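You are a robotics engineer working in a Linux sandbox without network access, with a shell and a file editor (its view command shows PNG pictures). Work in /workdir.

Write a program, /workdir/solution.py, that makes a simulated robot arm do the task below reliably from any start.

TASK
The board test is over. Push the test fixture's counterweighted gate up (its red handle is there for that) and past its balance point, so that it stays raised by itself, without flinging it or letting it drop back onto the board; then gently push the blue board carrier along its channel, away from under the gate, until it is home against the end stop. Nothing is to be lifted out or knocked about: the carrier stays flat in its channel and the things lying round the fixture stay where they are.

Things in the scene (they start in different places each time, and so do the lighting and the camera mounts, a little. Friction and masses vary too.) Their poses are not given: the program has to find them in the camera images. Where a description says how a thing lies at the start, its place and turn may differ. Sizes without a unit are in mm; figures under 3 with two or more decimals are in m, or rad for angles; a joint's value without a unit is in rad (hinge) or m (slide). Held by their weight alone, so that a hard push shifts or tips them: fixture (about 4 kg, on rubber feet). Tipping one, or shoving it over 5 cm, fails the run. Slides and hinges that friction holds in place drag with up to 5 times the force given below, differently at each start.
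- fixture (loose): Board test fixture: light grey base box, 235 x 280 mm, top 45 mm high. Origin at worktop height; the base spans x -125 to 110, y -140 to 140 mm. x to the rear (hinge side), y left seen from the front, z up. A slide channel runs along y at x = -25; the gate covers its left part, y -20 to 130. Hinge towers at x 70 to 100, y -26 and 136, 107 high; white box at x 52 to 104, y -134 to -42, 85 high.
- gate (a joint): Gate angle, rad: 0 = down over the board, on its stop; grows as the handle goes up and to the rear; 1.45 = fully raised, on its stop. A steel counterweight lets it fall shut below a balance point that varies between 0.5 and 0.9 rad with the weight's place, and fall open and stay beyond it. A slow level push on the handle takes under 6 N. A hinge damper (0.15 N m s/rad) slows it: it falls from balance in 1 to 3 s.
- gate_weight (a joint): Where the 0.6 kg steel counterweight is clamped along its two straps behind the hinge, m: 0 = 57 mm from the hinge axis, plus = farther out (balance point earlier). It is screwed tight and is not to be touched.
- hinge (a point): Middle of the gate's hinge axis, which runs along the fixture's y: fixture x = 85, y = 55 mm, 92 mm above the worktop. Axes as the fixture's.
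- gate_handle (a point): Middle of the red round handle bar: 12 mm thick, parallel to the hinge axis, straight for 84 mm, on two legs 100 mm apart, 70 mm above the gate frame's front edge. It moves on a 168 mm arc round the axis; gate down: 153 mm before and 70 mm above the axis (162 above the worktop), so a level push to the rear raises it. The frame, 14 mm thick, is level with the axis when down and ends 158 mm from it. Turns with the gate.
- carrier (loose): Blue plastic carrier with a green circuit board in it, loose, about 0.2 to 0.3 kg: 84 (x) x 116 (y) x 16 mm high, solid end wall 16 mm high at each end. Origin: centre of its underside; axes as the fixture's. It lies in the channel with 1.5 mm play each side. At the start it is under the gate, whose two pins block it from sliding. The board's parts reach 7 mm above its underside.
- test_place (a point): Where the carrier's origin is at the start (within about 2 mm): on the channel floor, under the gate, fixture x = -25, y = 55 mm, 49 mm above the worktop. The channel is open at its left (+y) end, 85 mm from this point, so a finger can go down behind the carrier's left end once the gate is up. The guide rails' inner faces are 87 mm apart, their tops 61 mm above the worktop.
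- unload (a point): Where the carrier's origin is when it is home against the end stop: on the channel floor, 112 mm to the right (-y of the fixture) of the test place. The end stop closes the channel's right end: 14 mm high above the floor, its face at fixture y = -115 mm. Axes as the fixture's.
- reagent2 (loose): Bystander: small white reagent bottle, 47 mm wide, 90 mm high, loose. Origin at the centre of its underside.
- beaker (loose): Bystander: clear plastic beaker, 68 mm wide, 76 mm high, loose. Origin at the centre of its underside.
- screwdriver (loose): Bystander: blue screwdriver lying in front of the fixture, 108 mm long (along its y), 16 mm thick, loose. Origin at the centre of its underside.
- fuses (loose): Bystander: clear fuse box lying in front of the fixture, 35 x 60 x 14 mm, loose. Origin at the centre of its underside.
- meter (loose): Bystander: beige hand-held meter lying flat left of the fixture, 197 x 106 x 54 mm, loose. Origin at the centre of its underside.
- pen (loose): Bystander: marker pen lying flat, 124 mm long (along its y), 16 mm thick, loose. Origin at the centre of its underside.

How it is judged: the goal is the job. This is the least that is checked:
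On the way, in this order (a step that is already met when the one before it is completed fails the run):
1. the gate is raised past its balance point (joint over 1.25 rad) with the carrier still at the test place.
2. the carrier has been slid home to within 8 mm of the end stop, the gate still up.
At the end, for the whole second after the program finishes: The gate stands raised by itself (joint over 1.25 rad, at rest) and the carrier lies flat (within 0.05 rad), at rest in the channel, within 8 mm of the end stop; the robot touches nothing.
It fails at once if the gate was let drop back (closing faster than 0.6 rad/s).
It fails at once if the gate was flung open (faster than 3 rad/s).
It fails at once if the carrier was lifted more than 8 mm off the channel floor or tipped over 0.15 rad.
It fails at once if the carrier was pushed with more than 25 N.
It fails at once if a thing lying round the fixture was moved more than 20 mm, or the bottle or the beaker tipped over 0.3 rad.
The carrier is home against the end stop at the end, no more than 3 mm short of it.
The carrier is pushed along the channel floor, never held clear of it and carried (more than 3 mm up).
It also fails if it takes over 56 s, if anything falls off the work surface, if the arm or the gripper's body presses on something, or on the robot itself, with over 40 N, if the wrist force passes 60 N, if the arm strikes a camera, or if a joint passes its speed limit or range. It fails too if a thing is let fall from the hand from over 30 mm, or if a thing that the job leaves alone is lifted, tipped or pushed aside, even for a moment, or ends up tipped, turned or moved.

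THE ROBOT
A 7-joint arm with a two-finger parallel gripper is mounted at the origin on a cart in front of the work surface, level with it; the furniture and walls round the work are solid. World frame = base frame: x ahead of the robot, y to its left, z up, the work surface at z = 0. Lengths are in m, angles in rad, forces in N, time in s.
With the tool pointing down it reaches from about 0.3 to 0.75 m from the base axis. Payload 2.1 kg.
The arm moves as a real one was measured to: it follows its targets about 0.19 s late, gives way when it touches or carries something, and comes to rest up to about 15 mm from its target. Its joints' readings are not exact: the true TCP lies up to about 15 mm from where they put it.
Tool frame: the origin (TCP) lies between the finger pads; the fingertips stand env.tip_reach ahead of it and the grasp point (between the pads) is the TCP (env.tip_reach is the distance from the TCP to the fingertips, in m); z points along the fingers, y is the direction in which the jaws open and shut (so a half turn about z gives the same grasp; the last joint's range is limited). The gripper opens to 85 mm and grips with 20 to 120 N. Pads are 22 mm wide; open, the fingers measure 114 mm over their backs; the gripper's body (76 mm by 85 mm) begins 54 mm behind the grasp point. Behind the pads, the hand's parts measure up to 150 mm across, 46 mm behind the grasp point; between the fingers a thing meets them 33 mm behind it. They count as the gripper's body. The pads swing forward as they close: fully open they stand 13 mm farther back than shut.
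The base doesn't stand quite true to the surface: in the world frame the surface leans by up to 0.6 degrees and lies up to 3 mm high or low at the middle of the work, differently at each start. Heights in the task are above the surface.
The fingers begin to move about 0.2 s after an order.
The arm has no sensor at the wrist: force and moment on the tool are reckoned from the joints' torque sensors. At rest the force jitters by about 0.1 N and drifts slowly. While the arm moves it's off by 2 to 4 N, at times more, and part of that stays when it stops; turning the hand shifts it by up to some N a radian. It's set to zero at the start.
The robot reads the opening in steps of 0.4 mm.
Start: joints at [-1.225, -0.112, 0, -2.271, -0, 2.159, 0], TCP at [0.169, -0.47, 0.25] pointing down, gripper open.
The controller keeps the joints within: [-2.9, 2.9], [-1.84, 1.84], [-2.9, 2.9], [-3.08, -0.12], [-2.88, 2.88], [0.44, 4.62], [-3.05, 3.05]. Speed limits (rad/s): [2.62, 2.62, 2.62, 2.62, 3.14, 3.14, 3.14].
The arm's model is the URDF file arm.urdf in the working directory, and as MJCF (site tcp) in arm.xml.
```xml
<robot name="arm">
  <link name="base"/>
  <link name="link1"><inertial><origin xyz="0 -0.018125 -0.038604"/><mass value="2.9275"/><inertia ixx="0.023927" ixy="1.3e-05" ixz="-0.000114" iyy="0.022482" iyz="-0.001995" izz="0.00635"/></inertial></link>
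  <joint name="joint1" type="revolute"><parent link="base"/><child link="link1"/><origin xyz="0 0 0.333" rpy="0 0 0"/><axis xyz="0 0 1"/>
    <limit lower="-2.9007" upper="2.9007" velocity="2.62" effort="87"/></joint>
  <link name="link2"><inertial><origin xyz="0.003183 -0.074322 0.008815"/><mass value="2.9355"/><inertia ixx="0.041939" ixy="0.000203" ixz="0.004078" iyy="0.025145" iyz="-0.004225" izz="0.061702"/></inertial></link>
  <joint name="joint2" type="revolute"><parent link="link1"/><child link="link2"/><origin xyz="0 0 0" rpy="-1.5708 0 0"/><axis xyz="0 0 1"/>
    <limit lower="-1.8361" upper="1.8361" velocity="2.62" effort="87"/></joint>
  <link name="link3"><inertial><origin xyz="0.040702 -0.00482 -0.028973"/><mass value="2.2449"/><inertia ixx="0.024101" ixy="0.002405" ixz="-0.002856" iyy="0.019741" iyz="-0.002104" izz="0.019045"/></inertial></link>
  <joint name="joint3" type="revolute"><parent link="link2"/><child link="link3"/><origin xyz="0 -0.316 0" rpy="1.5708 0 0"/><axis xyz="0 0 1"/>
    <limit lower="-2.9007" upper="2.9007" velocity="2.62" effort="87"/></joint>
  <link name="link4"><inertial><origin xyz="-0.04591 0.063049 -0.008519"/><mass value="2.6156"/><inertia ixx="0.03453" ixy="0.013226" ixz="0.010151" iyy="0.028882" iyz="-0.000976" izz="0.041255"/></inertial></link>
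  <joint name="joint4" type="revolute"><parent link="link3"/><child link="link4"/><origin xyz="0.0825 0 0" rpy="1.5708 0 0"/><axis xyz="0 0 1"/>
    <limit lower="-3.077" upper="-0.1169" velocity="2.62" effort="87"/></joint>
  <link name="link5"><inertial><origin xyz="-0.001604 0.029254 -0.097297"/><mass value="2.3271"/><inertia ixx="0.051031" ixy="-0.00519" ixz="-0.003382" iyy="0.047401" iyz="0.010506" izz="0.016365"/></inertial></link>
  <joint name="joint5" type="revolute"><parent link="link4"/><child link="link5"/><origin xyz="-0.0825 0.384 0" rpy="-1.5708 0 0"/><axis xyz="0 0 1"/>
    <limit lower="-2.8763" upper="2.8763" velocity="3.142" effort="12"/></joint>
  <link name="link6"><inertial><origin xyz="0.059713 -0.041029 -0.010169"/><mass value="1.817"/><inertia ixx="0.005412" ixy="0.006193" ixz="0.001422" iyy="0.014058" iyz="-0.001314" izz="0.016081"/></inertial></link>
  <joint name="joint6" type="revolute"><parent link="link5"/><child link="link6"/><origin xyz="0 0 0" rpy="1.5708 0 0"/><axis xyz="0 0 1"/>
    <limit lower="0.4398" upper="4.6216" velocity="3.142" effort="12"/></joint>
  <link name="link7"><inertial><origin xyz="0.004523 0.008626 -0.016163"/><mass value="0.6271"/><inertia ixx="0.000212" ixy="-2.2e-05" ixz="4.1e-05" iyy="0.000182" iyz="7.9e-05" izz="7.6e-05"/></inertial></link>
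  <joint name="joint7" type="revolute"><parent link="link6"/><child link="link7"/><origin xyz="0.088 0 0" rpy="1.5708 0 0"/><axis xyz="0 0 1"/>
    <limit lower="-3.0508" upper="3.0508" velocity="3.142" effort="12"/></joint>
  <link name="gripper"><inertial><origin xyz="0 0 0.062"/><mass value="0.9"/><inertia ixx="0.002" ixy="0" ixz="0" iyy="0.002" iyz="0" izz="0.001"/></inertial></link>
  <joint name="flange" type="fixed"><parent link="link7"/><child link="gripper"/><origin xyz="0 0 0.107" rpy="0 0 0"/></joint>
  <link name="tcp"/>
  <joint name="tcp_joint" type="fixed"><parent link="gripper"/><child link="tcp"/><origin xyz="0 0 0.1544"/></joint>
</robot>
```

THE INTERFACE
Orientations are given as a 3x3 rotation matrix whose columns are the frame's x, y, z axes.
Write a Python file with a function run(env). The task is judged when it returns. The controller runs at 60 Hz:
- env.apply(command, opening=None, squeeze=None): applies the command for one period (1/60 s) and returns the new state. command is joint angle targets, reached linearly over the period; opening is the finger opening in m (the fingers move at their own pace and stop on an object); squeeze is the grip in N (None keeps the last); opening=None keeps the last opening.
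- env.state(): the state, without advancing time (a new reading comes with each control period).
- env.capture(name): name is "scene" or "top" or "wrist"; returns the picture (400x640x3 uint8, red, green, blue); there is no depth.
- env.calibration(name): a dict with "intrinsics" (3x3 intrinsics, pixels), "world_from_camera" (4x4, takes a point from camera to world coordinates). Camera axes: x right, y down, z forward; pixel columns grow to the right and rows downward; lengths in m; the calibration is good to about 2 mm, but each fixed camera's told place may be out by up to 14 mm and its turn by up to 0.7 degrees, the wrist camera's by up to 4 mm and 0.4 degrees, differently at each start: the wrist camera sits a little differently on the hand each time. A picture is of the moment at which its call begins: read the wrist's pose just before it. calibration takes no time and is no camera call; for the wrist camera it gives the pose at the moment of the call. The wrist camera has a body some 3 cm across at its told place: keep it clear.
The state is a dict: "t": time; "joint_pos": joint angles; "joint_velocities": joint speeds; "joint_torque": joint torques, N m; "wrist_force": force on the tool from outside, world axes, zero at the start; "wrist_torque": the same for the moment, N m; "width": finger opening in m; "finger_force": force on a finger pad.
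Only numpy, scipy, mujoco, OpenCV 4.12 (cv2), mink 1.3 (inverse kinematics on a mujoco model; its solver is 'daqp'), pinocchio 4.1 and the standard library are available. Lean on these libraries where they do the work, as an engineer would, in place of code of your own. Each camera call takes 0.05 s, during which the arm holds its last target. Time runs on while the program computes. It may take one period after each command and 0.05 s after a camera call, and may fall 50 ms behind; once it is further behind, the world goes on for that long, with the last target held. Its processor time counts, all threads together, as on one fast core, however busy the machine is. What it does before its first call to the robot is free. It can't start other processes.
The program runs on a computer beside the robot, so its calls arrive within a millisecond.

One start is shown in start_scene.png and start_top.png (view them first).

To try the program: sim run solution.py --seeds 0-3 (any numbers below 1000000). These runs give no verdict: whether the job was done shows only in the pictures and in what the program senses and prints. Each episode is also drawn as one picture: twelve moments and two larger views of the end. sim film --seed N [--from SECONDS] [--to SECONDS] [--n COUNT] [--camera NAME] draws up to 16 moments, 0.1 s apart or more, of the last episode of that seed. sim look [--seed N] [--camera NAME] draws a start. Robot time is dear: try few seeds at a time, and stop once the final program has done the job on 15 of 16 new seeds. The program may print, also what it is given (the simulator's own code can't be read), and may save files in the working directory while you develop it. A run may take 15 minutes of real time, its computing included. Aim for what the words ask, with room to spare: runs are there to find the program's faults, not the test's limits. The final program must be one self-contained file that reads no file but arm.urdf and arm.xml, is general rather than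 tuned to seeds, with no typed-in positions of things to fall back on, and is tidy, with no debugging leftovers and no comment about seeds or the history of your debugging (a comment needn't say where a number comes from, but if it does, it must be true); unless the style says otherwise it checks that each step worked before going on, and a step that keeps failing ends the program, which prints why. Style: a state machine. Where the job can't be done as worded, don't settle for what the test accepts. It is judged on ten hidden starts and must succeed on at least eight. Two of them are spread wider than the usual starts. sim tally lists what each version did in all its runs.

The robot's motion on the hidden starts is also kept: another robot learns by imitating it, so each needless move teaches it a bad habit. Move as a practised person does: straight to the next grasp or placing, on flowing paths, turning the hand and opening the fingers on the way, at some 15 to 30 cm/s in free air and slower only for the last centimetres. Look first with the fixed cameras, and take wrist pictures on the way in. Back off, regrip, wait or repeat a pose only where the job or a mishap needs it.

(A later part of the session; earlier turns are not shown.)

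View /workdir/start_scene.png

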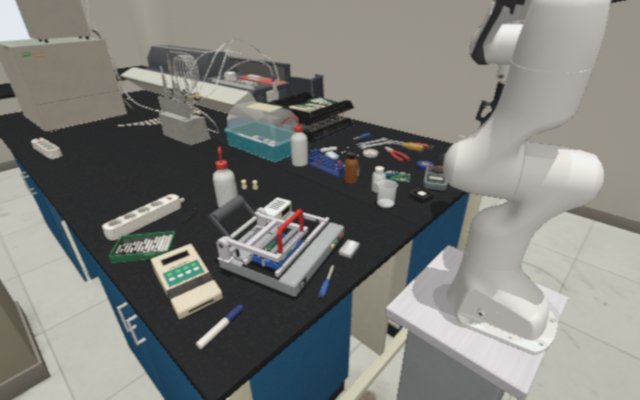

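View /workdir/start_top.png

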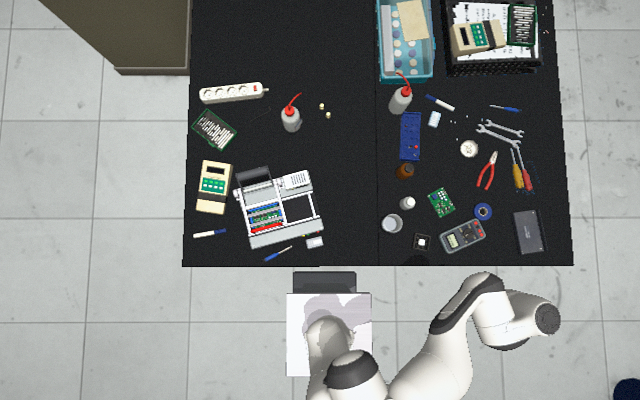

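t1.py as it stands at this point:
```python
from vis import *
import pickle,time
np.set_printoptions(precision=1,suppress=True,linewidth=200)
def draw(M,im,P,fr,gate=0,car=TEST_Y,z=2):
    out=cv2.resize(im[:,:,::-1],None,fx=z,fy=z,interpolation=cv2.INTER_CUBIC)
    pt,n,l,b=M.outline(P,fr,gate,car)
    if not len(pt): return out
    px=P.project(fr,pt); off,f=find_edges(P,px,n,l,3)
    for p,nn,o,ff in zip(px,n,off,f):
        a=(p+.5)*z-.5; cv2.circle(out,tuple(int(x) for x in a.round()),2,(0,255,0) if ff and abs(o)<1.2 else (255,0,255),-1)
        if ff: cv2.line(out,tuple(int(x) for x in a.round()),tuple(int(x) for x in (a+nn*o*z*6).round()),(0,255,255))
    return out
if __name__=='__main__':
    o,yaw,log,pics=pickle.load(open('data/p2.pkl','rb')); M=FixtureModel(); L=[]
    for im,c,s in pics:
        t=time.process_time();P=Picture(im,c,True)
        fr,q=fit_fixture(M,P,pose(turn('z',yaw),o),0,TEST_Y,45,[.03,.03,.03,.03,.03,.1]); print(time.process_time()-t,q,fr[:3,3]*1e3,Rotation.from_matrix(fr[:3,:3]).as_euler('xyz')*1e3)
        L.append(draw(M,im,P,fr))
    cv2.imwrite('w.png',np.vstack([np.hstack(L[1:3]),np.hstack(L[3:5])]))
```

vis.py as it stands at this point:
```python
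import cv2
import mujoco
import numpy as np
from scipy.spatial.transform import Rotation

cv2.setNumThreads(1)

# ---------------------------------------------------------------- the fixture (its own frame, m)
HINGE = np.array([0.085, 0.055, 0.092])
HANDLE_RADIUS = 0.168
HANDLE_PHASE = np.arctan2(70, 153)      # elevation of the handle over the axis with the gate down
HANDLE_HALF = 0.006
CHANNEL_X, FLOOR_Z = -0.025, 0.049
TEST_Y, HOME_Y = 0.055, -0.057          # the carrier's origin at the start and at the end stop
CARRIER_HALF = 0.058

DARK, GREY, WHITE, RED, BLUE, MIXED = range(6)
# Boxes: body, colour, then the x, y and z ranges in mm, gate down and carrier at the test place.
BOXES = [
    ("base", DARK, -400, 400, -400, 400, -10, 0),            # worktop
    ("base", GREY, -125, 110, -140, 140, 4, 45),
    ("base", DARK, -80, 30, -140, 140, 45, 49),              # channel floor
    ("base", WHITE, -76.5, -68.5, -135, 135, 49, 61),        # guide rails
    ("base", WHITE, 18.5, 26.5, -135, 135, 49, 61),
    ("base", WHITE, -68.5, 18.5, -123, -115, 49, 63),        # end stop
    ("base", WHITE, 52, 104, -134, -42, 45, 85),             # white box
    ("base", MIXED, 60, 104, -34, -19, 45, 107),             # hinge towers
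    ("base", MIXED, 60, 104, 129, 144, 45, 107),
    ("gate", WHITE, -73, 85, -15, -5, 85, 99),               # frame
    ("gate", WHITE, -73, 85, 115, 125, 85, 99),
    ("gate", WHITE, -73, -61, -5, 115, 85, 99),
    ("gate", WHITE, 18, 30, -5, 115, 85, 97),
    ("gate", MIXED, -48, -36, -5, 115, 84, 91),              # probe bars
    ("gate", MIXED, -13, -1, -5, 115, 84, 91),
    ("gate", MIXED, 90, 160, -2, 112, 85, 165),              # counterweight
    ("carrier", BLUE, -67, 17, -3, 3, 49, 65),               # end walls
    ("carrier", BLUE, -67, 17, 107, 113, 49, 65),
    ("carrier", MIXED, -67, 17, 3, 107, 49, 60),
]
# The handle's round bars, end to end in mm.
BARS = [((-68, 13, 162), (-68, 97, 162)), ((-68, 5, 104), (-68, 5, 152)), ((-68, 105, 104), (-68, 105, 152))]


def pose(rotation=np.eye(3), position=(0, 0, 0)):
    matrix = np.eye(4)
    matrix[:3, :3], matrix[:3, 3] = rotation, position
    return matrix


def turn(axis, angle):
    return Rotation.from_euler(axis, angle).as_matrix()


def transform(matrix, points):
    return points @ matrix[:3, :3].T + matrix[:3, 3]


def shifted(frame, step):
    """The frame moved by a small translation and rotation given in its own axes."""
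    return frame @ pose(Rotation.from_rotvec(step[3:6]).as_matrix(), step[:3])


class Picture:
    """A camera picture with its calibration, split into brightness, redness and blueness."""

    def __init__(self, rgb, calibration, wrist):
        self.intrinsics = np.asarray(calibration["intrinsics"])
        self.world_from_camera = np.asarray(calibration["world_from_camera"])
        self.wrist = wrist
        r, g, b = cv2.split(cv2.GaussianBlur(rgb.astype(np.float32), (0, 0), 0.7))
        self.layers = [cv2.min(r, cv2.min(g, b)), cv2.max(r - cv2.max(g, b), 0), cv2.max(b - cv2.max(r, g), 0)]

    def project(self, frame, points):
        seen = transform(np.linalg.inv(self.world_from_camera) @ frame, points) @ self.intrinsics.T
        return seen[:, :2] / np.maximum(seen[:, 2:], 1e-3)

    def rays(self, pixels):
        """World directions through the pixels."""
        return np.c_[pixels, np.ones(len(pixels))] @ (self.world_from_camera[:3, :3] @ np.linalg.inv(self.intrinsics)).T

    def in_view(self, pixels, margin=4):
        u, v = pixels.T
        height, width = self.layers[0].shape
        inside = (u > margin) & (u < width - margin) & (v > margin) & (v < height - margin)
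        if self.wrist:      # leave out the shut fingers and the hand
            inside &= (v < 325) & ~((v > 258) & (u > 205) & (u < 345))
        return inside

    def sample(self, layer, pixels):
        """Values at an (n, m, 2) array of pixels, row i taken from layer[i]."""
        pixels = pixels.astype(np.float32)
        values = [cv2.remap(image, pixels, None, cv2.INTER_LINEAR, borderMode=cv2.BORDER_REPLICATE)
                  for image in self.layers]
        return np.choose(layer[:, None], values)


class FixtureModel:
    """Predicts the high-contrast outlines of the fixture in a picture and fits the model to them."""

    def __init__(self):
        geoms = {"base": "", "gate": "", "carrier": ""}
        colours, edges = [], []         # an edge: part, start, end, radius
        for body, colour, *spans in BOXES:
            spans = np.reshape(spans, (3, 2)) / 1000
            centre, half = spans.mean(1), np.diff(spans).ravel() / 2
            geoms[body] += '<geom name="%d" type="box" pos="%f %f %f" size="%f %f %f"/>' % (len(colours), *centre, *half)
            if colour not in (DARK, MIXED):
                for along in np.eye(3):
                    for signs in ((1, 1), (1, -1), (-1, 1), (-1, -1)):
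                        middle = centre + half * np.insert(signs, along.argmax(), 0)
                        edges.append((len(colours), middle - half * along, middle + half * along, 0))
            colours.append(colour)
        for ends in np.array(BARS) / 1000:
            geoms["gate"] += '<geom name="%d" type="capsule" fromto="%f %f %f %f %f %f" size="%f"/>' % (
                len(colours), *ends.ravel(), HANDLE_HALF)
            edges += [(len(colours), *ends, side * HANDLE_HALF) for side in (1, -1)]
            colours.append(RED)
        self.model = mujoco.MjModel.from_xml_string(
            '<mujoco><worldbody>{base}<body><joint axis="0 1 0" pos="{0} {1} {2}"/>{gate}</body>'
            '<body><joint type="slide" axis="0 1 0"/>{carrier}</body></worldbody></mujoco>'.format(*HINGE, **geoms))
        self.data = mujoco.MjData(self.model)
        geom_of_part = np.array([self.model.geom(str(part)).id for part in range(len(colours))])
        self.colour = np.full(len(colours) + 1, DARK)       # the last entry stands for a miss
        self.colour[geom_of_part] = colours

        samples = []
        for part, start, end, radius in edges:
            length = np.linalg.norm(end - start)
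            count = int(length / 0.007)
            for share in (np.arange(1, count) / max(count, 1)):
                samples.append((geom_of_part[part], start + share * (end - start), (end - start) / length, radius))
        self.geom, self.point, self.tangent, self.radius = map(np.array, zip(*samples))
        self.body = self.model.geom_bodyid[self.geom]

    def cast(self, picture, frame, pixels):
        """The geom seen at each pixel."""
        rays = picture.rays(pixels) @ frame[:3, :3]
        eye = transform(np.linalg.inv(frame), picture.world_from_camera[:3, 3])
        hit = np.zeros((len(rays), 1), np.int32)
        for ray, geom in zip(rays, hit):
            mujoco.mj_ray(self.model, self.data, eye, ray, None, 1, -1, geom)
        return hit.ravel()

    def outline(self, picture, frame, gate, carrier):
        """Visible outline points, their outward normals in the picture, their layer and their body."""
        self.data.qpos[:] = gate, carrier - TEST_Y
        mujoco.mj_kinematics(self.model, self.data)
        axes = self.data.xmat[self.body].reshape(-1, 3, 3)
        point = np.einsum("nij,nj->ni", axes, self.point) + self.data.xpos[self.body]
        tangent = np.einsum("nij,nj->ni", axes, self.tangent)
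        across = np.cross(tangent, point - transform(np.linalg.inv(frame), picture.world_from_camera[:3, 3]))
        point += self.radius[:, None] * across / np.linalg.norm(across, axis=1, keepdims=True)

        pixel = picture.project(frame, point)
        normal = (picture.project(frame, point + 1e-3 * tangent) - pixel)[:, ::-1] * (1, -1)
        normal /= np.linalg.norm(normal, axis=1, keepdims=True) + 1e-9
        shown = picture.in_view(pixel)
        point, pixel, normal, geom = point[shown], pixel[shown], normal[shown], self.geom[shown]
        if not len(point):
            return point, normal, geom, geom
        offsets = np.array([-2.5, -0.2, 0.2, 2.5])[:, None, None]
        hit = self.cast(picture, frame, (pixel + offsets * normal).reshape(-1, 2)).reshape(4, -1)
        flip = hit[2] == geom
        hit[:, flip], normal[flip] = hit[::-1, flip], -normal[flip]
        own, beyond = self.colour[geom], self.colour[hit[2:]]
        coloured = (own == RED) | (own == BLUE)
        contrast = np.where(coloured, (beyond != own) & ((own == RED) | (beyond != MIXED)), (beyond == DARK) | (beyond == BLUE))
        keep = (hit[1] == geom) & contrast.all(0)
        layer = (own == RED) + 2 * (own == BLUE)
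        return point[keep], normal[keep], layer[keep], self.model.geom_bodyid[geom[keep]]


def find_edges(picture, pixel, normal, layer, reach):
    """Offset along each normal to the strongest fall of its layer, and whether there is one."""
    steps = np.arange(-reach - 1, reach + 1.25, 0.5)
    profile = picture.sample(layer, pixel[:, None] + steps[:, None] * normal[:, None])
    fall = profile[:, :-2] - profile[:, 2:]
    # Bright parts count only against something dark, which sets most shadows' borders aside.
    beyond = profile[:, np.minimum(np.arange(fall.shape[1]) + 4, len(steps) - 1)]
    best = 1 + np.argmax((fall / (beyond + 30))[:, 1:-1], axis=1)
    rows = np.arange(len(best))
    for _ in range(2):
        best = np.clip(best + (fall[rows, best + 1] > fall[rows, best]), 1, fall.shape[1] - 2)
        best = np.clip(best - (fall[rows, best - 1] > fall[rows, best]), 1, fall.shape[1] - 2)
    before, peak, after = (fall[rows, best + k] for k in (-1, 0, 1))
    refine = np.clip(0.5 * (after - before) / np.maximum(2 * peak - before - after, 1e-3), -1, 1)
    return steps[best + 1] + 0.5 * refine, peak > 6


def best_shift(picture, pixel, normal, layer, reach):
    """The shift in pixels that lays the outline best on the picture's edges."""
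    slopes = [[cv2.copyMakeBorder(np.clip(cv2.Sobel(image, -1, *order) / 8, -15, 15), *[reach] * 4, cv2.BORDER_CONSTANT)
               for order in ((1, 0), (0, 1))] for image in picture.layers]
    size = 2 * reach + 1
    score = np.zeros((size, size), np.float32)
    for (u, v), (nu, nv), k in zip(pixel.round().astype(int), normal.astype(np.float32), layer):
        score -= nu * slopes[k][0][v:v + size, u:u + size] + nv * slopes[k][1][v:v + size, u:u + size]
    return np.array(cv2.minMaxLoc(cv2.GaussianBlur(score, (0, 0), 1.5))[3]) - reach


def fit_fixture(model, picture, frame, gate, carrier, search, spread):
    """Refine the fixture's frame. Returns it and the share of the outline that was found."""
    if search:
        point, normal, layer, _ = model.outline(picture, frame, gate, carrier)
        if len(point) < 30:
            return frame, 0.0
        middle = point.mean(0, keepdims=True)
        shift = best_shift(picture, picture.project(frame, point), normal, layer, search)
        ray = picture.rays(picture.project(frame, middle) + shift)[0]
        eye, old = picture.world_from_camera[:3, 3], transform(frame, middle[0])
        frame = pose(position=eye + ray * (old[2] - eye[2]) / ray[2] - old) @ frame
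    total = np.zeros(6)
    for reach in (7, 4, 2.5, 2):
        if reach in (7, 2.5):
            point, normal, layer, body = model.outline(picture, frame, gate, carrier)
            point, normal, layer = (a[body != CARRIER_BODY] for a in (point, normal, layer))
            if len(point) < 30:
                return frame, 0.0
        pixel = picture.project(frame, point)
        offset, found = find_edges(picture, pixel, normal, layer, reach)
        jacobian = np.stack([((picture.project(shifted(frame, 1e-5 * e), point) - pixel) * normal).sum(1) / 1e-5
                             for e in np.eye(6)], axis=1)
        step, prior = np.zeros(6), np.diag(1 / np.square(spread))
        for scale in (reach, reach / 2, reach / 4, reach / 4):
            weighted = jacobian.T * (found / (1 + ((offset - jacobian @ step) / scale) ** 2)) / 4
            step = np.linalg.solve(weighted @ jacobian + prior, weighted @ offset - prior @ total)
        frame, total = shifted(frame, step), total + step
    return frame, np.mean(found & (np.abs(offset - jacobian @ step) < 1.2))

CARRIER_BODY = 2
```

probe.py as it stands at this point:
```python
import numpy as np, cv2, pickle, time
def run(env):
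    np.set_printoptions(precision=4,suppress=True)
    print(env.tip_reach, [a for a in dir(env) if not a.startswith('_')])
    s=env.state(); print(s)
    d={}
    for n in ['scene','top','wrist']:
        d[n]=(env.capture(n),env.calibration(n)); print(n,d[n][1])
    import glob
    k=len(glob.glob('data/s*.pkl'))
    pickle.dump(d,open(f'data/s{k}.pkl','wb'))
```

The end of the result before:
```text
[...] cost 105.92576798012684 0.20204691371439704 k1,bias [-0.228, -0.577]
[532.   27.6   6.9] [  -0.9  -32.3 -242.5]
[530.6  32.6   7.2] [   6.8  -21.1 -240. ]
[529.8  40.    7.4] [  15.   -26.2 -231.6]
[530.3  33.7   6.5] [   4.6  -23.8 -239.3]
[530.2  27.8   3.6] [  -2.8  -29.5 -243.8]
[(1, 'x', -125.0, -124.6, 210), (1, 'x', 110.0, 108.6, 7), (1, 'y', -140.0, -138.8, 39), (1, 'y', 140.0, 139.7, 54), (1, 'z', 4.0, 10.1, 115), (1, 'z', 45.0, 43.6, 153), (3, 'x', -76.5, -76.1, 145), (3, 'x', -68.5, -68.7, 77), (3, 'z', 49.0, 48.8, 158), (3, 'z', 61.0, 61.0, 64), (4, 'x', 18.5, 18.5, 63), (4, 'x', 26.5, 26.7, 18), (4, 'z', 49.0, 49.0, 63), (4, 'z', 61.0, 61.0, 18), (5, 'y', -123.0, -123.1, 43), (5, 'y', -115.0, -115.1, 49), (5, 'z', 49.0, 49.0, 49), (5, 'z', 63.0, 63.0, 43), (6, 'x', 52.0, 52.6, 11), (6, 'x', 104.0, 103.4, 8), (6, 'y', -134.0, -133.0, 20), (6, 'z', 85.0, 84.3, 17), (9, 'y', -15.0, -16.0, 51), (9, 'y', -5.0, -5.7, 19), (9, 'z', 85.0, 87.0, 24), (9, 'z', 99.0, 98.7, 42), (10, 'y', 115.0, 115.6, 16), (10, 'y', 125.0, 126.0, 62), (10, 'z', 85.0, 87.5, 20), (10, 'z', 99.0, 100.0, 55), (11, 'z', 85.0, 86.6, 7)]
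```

```bash
cd /workdir; python - <<'E'
s=open('vis.py').read()
s=s.replace("-125, 110, -140, 140, 4, 45),","-124.6, 109, -139.3, 139.3, 10, 44),").replace("-80, 30, -140, 140, 45, 49","-80, 30, -140, 140, 44, 49")
s=s.replace("52, 104, -134, -42, 45, 85","52.5, 103.5, -133.2, -42.8, 44, 84.4")
s=s.replace("-15, -5, 85, 99","-16, -5.5, 87, 99").replace("115, 125, 85, 99","115.5, 126, 87, 99").replace("-73, -61, -5, 115, 85, 99","-73, -61, -5.5, 115.5, 87, 99")
s=s.replace("return steps[best + 1] + 0.5 * refine,","return steps[best + 1] + 0.5 * refine - EDGE_BLOOM,")
s=s.replace("\nCARRIER_BODY = 2\n","").replace("\n\ndef pose(","CARRIER_BODY = 2\nEDGE_BLOOM = 0.55                       # px by which a bright part looks wider than it is\n\n\ndef pose(")
s+='''

def search_fixture(model, picture):
    """Try each red bar seen from above as the handle. Returns the best frame and its outline share."""
    count, labels, stats, _ = cv2.connectedComponentsWithStats((picture.layers[1] > 45).astype(np.uint8))
    handle, eye = handle_point(0), picture.world_from_camera[:3, 3]
    best = None, 0.0
    for label in np.flatnonzero(stats[1:, cv2.CC_STAT_AREA] >= 25) + 1:
        rays = picture.rays(np.argwhere(labels == label)[:, ::-1])
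        spots = eye + rays * (handle[2] - eye[2]) / rays[:, 2:]
        middle = spots.mean(0)
        along = np.linalg.svd(spots - middle, full_matrices=False)[2][0]
        if not (0.08 < np.ptp(spots @ along) < 0.15 and np.hypot(*middle[:2]) < 0.8):
            continue
        # The fixture's front faces the robot.
        along *= np.sign(np.cross(middle, along)[2])
        rotation = turn("z", np.arctan2(-along[0], along[1]))
        frame = pose(rotation, middle - rotation @ handle)
        for search in (6, 0):
            frame, share = fit_fixture(model, picture, frame, 0, TEST_Y, search, FIXED_SPREAD)
        if share > best[1]:
            best = frame, share
    return best


def handle_point(gate):
    angle = HANDLE_PHASE + gate
    return HINGE + HANDLE_RADIUS * np.array([-np.cos(angle), 0, np.sin(angle)])

FIXED_SPREAD = np.array([0.03, 0.03, 0.004, 0.004, 0.004, 0.1])
WRIST_SPREAD = np.array([0.03, 0.03, 0.03, 0.015, 0.015, 0.05])
'''
open('vis.py','w').write(s)
E
cat > t3.py <<'E'
from t1 import *
M=FixtureModel();L=[]
for k in range(12):
    d=pickle.load(open(f'data/s{k}.pkl','rb')); t=time.process_time()
    P=Picture(*d['top'],False); fr,q=search_fixture(M,P); t=time.process_time()-t
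    S=Picture(*d['scene'],False); f2,q2=fit_fixture(M,S,fr,0,TEST_Y,16,FIXED_SPREAD);f2,q2=fit_fixture(M,S,f2,0,TEST_Y,0,FIXED_SPREAD)
    print(k,round(t,3),round(q,2),fr[:3,3]*1e3,Rotation.from_matrix(fr[:3,:3]).as_euler('xyz')*1e3,round(q2,2),f2[:3,3]*1e3,Rotation.from_matrix(f2[:3,:3]).as_euler('xyz')*1e3)
    if k<4:
      for X,f,n in ((P,fr,'top'),(S,f2,'scene')):
        u,v=(X.project(f,np.array([[0,0,.05]]))[0]*3).astype(int);L.append(draw(M,d[n][0],X,f,z=3)[v-200:v+200,u-220:u+220])
cv2.imwrite('w.png',np.vstack([np.hstack(L[::2]),np.hstack(L[1::2])]))
E
OMP_NUM_THREADS=1 python t3.py;OMP_NUM_THREADS=1 python t1.py >/dev/null;OMP_NUM_THREADS=1 python t1.py;OMP_NUM_THREADS=1 python t3.py >/dev/null
```

View /workdir/w.png

```text
0 0.162 0.99 [497.7  68.   -2.2] [  -0.2   -0.4 -284.8] 0.89 [489.2  51.6  -6.3] [   2.     0.4 -282.7]
1 0.153 0.96 [531.9  97.9  -2.9] [  0.2  -0.6 245.4] 0.92 [551.5  75.9 -11.7] [  2.2   0.2 247.9]
2 0.157 0.96 [529.8  42.3  -2.2] [  -0.1   -0.8 -238.1] 0.89 [513.6  46.9 -13.9] [   2.3   -0.2 -237.5]
3 0.092 0.95 [467.4 111.3  -1.8] [-0.4 -0.9 42.3] 0.91 [473.8 123.4  -5.6] [-1.1 -1.8 47.4]
4 0.153 0.92 [538.5  40.1  -3. ] [   0.1   -0.7 -253.2] 0.82 [555.1  28.9  -1.9] [  -0.4    0.1 -226.2]
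5 0.151 0.81 [569.7  48.8  -3.1] [   0.1   -1.3 -135.9] 0.83 [587.5  44.1  -5.1] [   0.5   -1.  -117.9]
6 0.08 0.95 [486.9 109.1  -1.5] [ -0.4  -0.5 -71.4] 0.89 [506.4 112.7   0.8] [ -1.2   0.1 -63.4]
7 0.145 0.92 [473.5 201.5  -2.6] [   0.2   -1.1 -154.6] 0.8 [467.5 197.6 -10.2] [   2.4   -0.2 -167.3]
8 0.145 0.93 [524.2  78.6  -2.4] [ -0.2  -0.8 152.3] 0.91 [542.5  71.7  -0.3] [ -2.8  -0.9 161. ]
9 0.144 0.82 [612.6 -10.7  -3.8] [ -0.2  -0.8 149.9] 0.95 [595.7 -19.6  -9.4] [  0.6   0.  149.9]
10 0.145 0.96 [540.7  39.2  -2.8] [   0.1   -0.5 -205.4] 0.9 [548.1  27.6  -3.7] [   1.4    0.1 -208.2]
11 0.168 0.9 [494.8 115.1  -2.4] [  -0.2   -0.6 -269.8] 0.92 [508.7 110.7  -8.7] [  -0.4   -0.6 -256.9]
0.056937183 0.6790697674418604 [534.2  27.1   3.7] [  -6.7  -36.4 -247.4]
0.04750701099999999 0.7175925925925926 [532.   32.1   4.7] [   1.8  -22.3 -238.9]
0.04950730800000003 0.7253886010362695 [530.8  39.6   5.8] [  13.6  -18.2 -231. ]
0.05445238499999994 0.7208121827411168 [531.   32.8   6.2] [   3.8  -25.6 -239.2]
0.052116842 0.6981132075471698 [530.4  27.7   0.5] [  -6.2  -33.9 -243.2]
```

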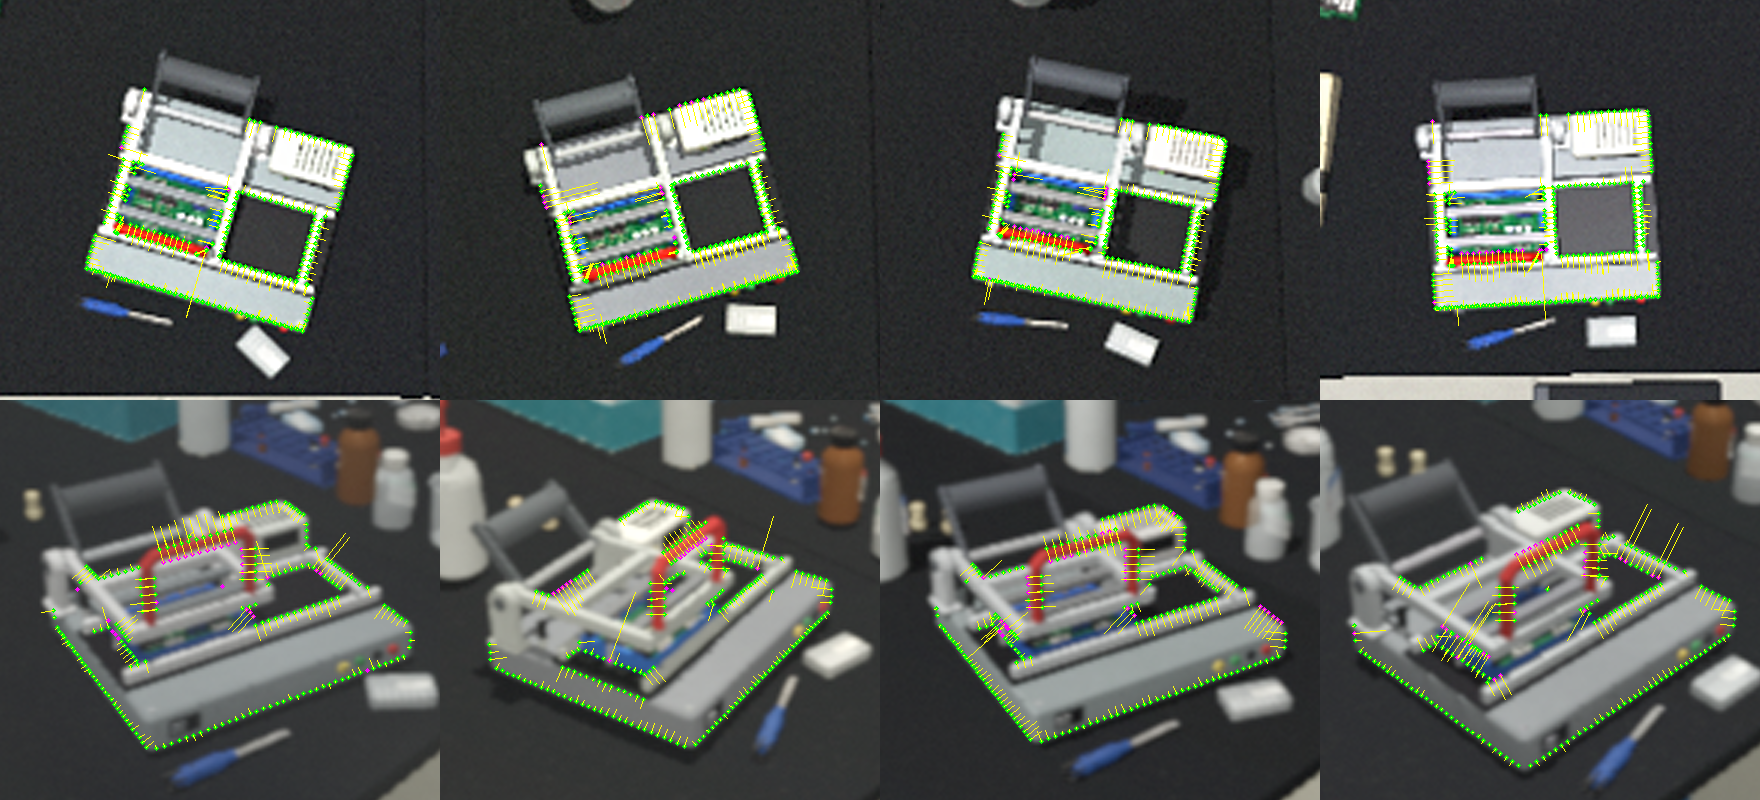

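```bash
cd /workdir; sed -i 's/0.5 \* refine - EDGE_BLOOM,/0.5 * refine - EDGE_BLOOM * (layer == 0),/' vis.py; OMP_NUM_THREADS=1 python t1.py
```

View /workdir/w.png

```text
0.038005958000000006 0.7746478873239436 [534.3  27.2   3.9] [  -3.4  -40.1 -246.5]
0.031720213 0.7592592592592593 [531.9  32.1   4.9] [   3.6  -21.5 -238.3]
0.03302465199999999 0.7461139896373057 [530.8  39.6   5.9] [  13.5  -18.3 -231.1]
0.03434850700000003 0.7868020304568528 [531.1  32.6   6. ] [   1.2  -28.  -239.3]
0.03614501400000003 0.7311320754716981 [530.5  27.7   0.8] [  -4.4  -33.9 -243.6]
```

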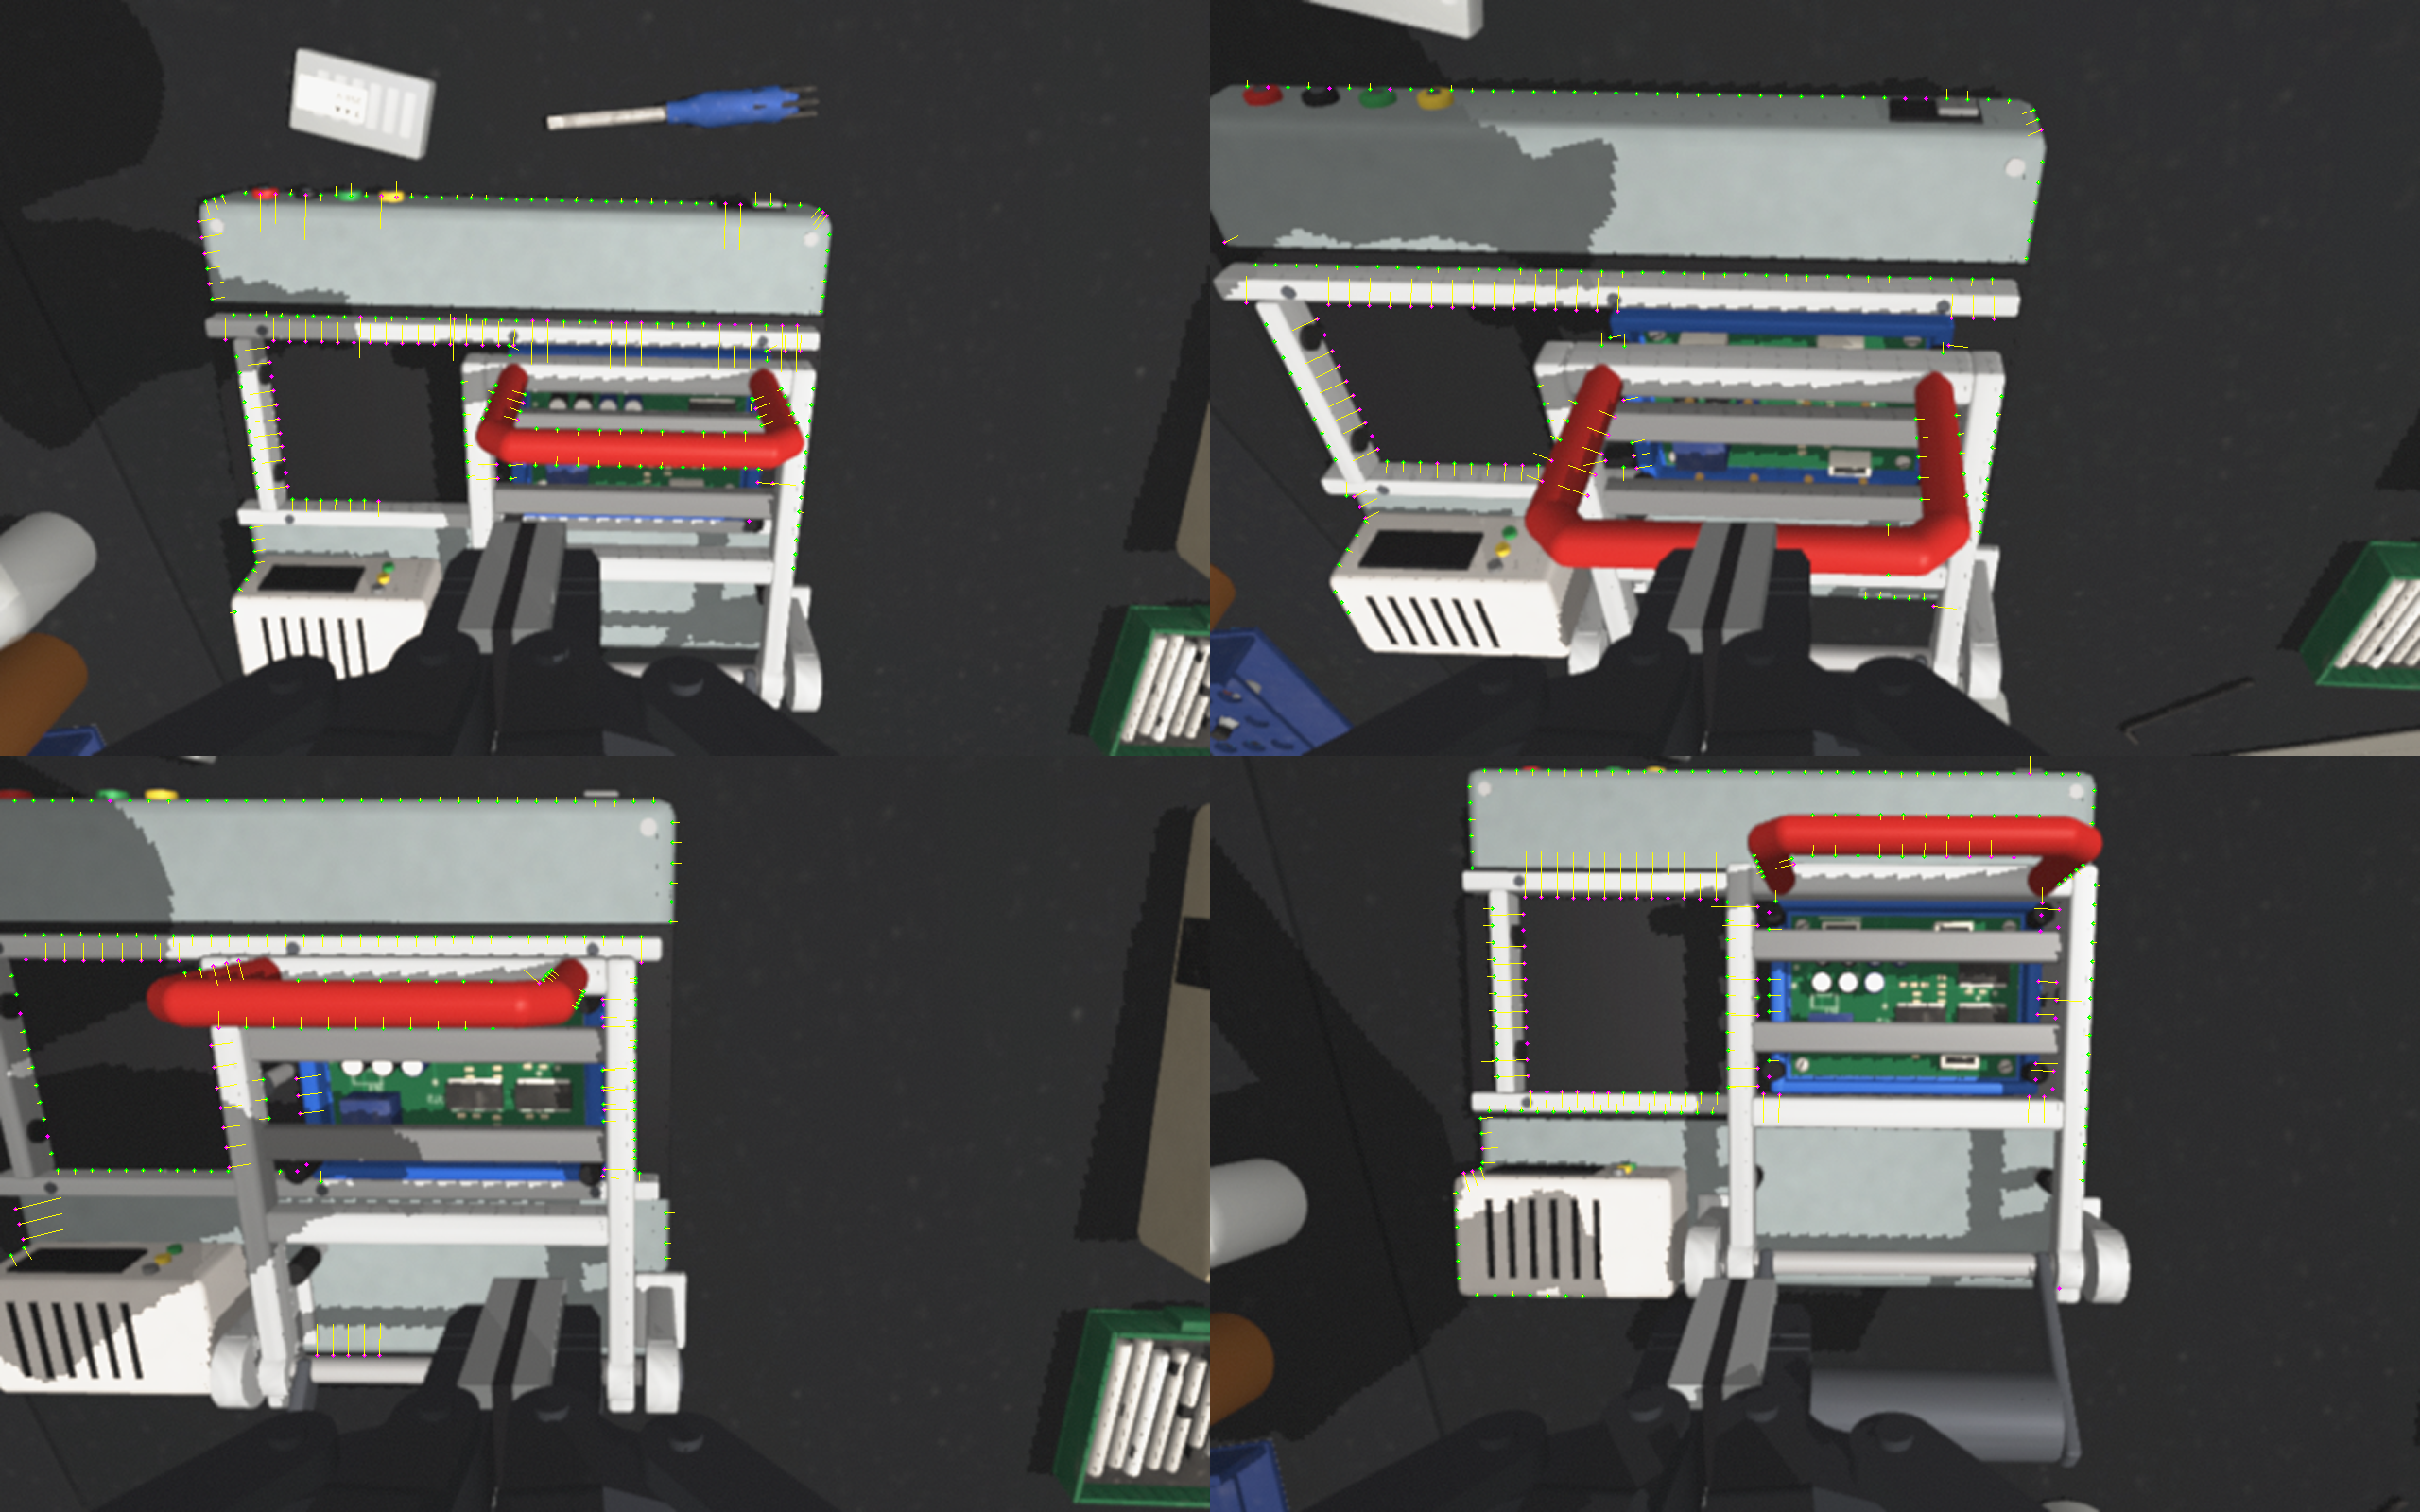

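```bash
cd /workdir; python - <<'E'
s=open('vis.py').read()
s=s.replace(" - EDGE_BLOOM * (layer == 0),",",").replace("EDGE_BLOOM = 0.55                       # px by which a bright part looks wider than it is\n","")
s=s.replace("-76.5, -68.5, -135, 135, 49, 61","-76, -69, -135, 135, 49.3, 60.7").replace("18.5, 26.5, -135, 135, 49, 61","19, 26, -135, 135, 49.3, 60.7").replace("-123, -115, 49, 63","-122.6, -115.5, 49.3, 62.7")
s=s.replace("-124.6, 109, -139.3, 139.3, 10, 44","-124.3, 108.5, -138.9, 138.9, 10.3, 44").replace("-16, -5.5, 87","-15.6, -5.9, 87").replace("115.5, 126, 87","115.9, 125.6, 87")
open('vis.py','w').write(s)
E
OMP_NUM_THREADS=1 python t1.py
cat > mot.py <<'E'


# ---------------------------------------------------------------- motion
PERIOD = 1 / 60
TOOL_DOWN = np.diag([1.0, -1.0, -1.0])
FORCE_LIMIT = 22.0


class Failure(Exception):
    """A step did not work."""


class Arm:
    """Makes the soft, lagging arm track a smooth stream of tool poses."""

    def __init__(self, env):
        self.env = env
        model = mujoco.MjModel.from_xml_path("arm.xml")
        model.jnt_range[:] += (0.04, -0.04)
        self.reference, self.measured = mink.Configuration(model), mink.Configuration(model)
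        self.tool_task = mink.FrameTask("tcp", "site", position_cost=1.0, orientation_cost=0.3)
        self.elbow_task = mink.PostureTask(model, cost=[0, 0, 0.01, 0, 0, 0, 0])
        self.limits = [mink.ConfigurationLimit(model)]
        self.state = env.state()
        self.reference.update(self.state["joint_pos"])
        self.elbow_task.set_target(self.reference.q)
        self.velocity, self.acceleration, self.integral = np.zeros((3, 7))
        self.forces = deque([np.zeros(3)], maxlen=4)

    def tool(self):
        self.measured.update(self.state["joint_pos"])
        return self.measured.get_transform_frame_to_world("tcp", "site").as_matrix()

    def force(self):
        return np.mean(self.forces, axis=0)

    def advance(self, target):
        """Move the joint reference on by one period, to the given tool pose."""
        self.tool_task.set_target(mink.SE3.from_matrix(target))
        velocity = mink.solve_ik(self.reference, [self.tool_task, self.elbow_task], PERIOD, "daqp", 1e-6, limits=self.limits)
        velocity /= max(1, np.abs(velocity).max() / 1.8)
        self.reference.integrate_inplace(velocity, PERIOD)
        self.acceleration += 0.3 * ((velocity - self.velocity) / PERIOD - self.acceleration)
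        self.velocity = velocity

    def servo(self):
        """One control period, fingers shut: feed-forward for lag and friction, feedback for the rest."""
        joints = self.reference.q
        error = joints - self.velocity * PERIOD - self.state["joint_pos"]
        self.integral = np.clip(self.integral + 4 * PERIOD * error, -0.04, 0.04)
        lead = 0.18 * self.velocity + 0.012 * self.acceleration + 0.012 * np.tanh(self.velocity / 0.04)
        feedback = 1.5 * error + 0.06 * (self.velocity - self.state["joint_velocities"]) + self.integral
        self.state = self.env.apply(joints + lead + feedback, 0.0)
        self.forces.append(self.state["wrist_force"])


def bezier(*controls):
    return BPoly(np.array(controls, float)[:, None], [0, 1])(np.linspace(0, 1, 80))


class Motion:
    """Runs the hand along paths given in the fixture's frame.

    A path point is the TCP's x, y, z, the fingers' tilt to the rear and the hand's turn about the
    vertical. A lead point runs along the path and the hand follows its moving average, so that one
    path flows into the next and new estimates of the fixture's frame blend in.
    """

    def __init__(self, arm, frame):
        self.arm, self.first_frame, self.frame = arm, frame, frame
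        self.correction = np.zeros(6)
        tool = np.linalg.inv(frame) @ arm.tool()
        heading, pitch, _ = Rotation.from_matrix(tool[:3, :3] @ TOOL_DOWN).as_euler("ZYX")
        self.lead = np.r_[tool[:3, 3], -pitch, heading]
        self.weights = np.hanning(26)[1:-1] / np.hanning(26).sum()
        self.history = deque([np.r_[self.lead, self.correction]] * len(self.weights), maxlen=len(self.weights))
        self.clock = arm.env.state()["t"]
        self.plan([self.lead], 0.0)

    def plan(self, points, speed, final_speed=None, slow_over=0.1):
        """Set the path from the lead point on; the speed eases to final_speed over its last part."""
        self.points = np.vstack([self.lead, points])
        self.lengths = np.r_[0, np.cumsum(np.linalg.norm(np.diff(self.points[:, :3], axis=0), axis=1) + 1e-9)]
        self.speeds = np.r_[np.ravel(speed)[0], np.broadcast_to(speed, len(points))]
        self.final = speed if final_speed is None else final_speed, slow_over, final_speed is not None
        self.progress = 0.0

    def remaining(self):
        return self.lengths[-1] - self.progress

    def tick(self):
        now = self.arm.env.state()["t"]
        change = np.linalg.inv(self.first_frame) @ self.frame
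        wanted = np.r_[change[:3, 3], Rotation.from_matrix(change[:3, :3]).as_rotvec()]
        while self.clock < now + PERIOD / 2:
            self.clock += PERIOD
            speed = np.interp(self.progress, self.lengths, self.speeds)
            final_speed, slow_over, slows = self.final
            if slows:
                speed = min(speed, np.sqrt(final_speed ** 2 + (speed ** 2 - final_speed ** 2) * self.remaining() / slow_over))
            self.progress = min(self.progress + speed * PERIOD, self.lengths[-1])
            self.lead = np.array([np.interp(self.progress, self.lengths, column) for column in self.points.T])
            self.correction += 0.12 * (wanted - self.correction)
            self.history.append(np.r_[self.lead, self.correction])
            smooth = self.weights @ self.history
            hand = pose(turn("ZY", [smooth[4], -smooth[3]]) @ TOOL_DOWN, smooth[:3])
            self.arm.advance(shifted(self.first_frame, smooth[5:]) @ hand)
        self.arm.state = self.arm.env.state()
        self.arm.servo()

    def run(self, leave=0.0, until=lambda: False):
        """Go on until only `leave` of the path is left. Returns True if `until` ended it sooner."""
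        while self.remaining() > leave:
            self.tick()
            if until():
                return True
        return False

    def settle(self, seconds=0.4, until=lambda: False):
        for _ in range(round(seconds / PERIOD)):
            self.tick()
            if until():
                return True
        return False

    def halt(self):
        """Give up the path and stop where the hand is being led now."""
        smooth = self.weights @ self.history
        self.history.extend([smooth] * len(self.weights))
        self.lead = smooth[:5]
        self.plan([self.lead], 0.0)

    def position(self):
        return (np.linalg.inv(self.frame) @ self.arm.tool())[:3, 3]

    def force(self):
        return self.arm.force() @ self.frame[:3, :3]
E
cat > task0.py <<'E'

def on_handle(gate,reach,depth=0.021):
    tilt=np.interp(gate,[0,1.2],[.30,.10])
    along=np.array([np.sin(tilt),0,-np.cos(tilt)]); across=np.array([np.cos(tilt),0,np.sin(tilt)])
    return np.r_[handle_point(gate)-(HANDLE_HALF+.011)*across+(depth-reach)*along,tilt,0]
def run(env):
    import pickle,time,glob
    np.set_printoptions(precision=1,suppress=True,linewidth=200)
    M=FixtureModel(); arm=Arm(env); pics=[]; log=[]
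    def cap(n):
        c=env.calibration(n); im=env.capture(n); pics.append([n,im,c,env.state()['t']]); return Picture(im,c,n=='wrist')
    fr,q=search_fixture(M,cap('top')); cap('scene'); mo=Motion(arm,fr)
    t0=mo.tick
    def tick():
        t0(); log.append((arm.state['t'],mo.position(),(mo.weights@mo.history)[:5],mo.force(),arm.state['joint_pos'],arm.reference.q-arm.state['joint_pos']))
    mo.tick=tick
    def look(gate,car,search,use=True):
        P=cap('wrist'); f,q=fit_fixture(M,P,mo.frame,gate,car,search,WRIST_SPREAD); pics[-1]+=[f,gate,car]
        print(round(env.state()['t'],2),mo.position()*1e3,round(q,2),f[:3,3]*1e3,Rotation.from_matrix(f[:3,:3]).as_euler('xyz')*1e3)
        if q>.5 and use: mo.frame=f
    g=on_handle(0,env.tip_reach,.025); s=mo.lead
    mo.plan(bezier(s,s+.45*(g-s)+[.06,0,.08,-.1,0],g+[-.03,-.03,.2,-.1,0],g+[-.07,0,0,0,0],g),.28,.04,.13); 
    mo.run(.2);look(0,TEST_Y,45);mo.run(.04);look(0,TEST_Y,0);mo.run()
    a=np.linspace(0.02,1.36,60)
    mo.plan([on_handle(x,env.tip_reach) for x in a],np.interp(a,[0,.5],[.05,.19]));mo.run()
    s=mo.lead; e=np.array([CHANNEL_X,.137,FLOOR_Z+.0065+.019+.0015,.14,0])
    mo.plan(bezier(s,s+[.01,0,.06,0,0],[-.0,.11,.36,.14,0],[-.035,.137,.27,.14,0],e+[0,0,.1,0,0],e),.22,.04,.1)
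    L=mo.remaining()
    mo.run(L-.07);look(1.45,TEST_Y,0,0);cap('scene');mo.run(.26);look(1.45,TEST_Y,0,0);cap('scene');mo.run(.14);look(1.45,TEST_Y,15);cap('scene');mo.run(.05);look(1.45,TEST_Y,0);mo.run();mo.settle(.6)
    look(1.45,TEST_Y,0,0)
    f0=mo.force();mo.plan([e-[0,0,.02,0,0]],.008);mo.run(until=lambda:mo.force()[2]-f0[2]>4);print('touch',mo.position()*1e3,'nominal',(e[2]-.0065)*1e3);mo.halt()
    mo.plan([e+[0,0,mo.position()[2]+.0065-e[2],0,0]],.04);mo.run();mo.settle()
    e=mo.lead.copy();e[1]=HOME_Y+CARRIER_HALF+.0145
    mo.plan([e+[0,.01,0,0,0]],.08,.02,.03);mo.run();f0=mo.force();mo.plan([e-[0,.015,0,0,0]],.015)
    print(mo.run(until=lambda:mo.force()[1]-f0[1]>6),mo.position()*1e3);mo.halt();s=mo.lead
    mo.plan(bezier(s,s+[0,.025,0,0,0],s+[0,.015,.05,0,0],s+[-.01,0,.13,0,0]),.15);mo.run();mo.settle();look(1.45,HOME_Y,0);cap('scene');cap('top')
    pickle.dump((log,pics),open(f"data/r{len(glob.glob('data/r*'))}.pkl",'wb'))
E
(echo "from collections import deque
import mink
from scipy.interpolate import BPoly"; cat vis.py mot.py task0.py) > dev0.py; sim run dev0.py --seeds 2
```

```text
0.059079249 0.825531914893617 [531.3  28.1   5.7] [   2.2  -25.2 -242.2]
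0.04842552599999994 0.9116279069767442 [530.5  32.9   7.1] [   7.4  -19.8 -237.7]
0.050375913999999966 0.9322916666666666 [529.4  40.3   7.3] [  15.6  -20.2 -230.5]
0.051353446999999997 0.9473684210526315 [530.5  34.    6.1] [   7.7  -22.7 -238.7]
0.052907332000000085 0.8685446009389671 [530.5  28.    3.1] [  -2.2  -30.  -243.1]
seed 2: ran (15.22 s, 0.11 s of it while the program computed)
  peaks (forces smoothed over 0.04 s; joint_speed as a share of its limit): {'wrist_N': 16.62, 'joint_speed': 0.37}
  printed:
    2.12 [-131.9 -127.8  274.6] 0.89 [529.6  31.4   6.4] [  -3.   -19.7 -237. ]
    2.77 [-124.5   27.6  201.9] 0.87 [530.4  39.1   6.2] [  10.7  -21.9 -233.2]
    5.16 [107.5  62.1 264. ] 0.91 [531.   33.5   6. ] [   5.3  -28.9 -236.9]
    5.33 [ 72.2  89.7 323.1] 0.88 [531.1  33.    6.3] [   5.7  -30.8 -241.5]
    5.88 [-15.3 130.  258.7] 0.87 [531.2  36.    3.8] [  18.   -25.7 -237.4]
    6.31 [-30.5 138.2 160.9] 0.92 [529.4  38.1   5.1] [  16.   -25.2 -233.1]
    7.41 [-21.7 138.5  77.6] 0.0 [526.6  40.1  10.6] [  16.4  -24.9 -230.6]
    touch [-25.5 136.8  69.4] nominal 69.49999999999999
    True [-25.1   9.9  76.6]
    13.82 [-38.9   2.7 207.4] 0.85 [528.6  34.6   5.3] [  20.8  -16.2 -233.5]
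seed 2 drawn, picture: /workdir/pics/film_14_2.png
1 run
```

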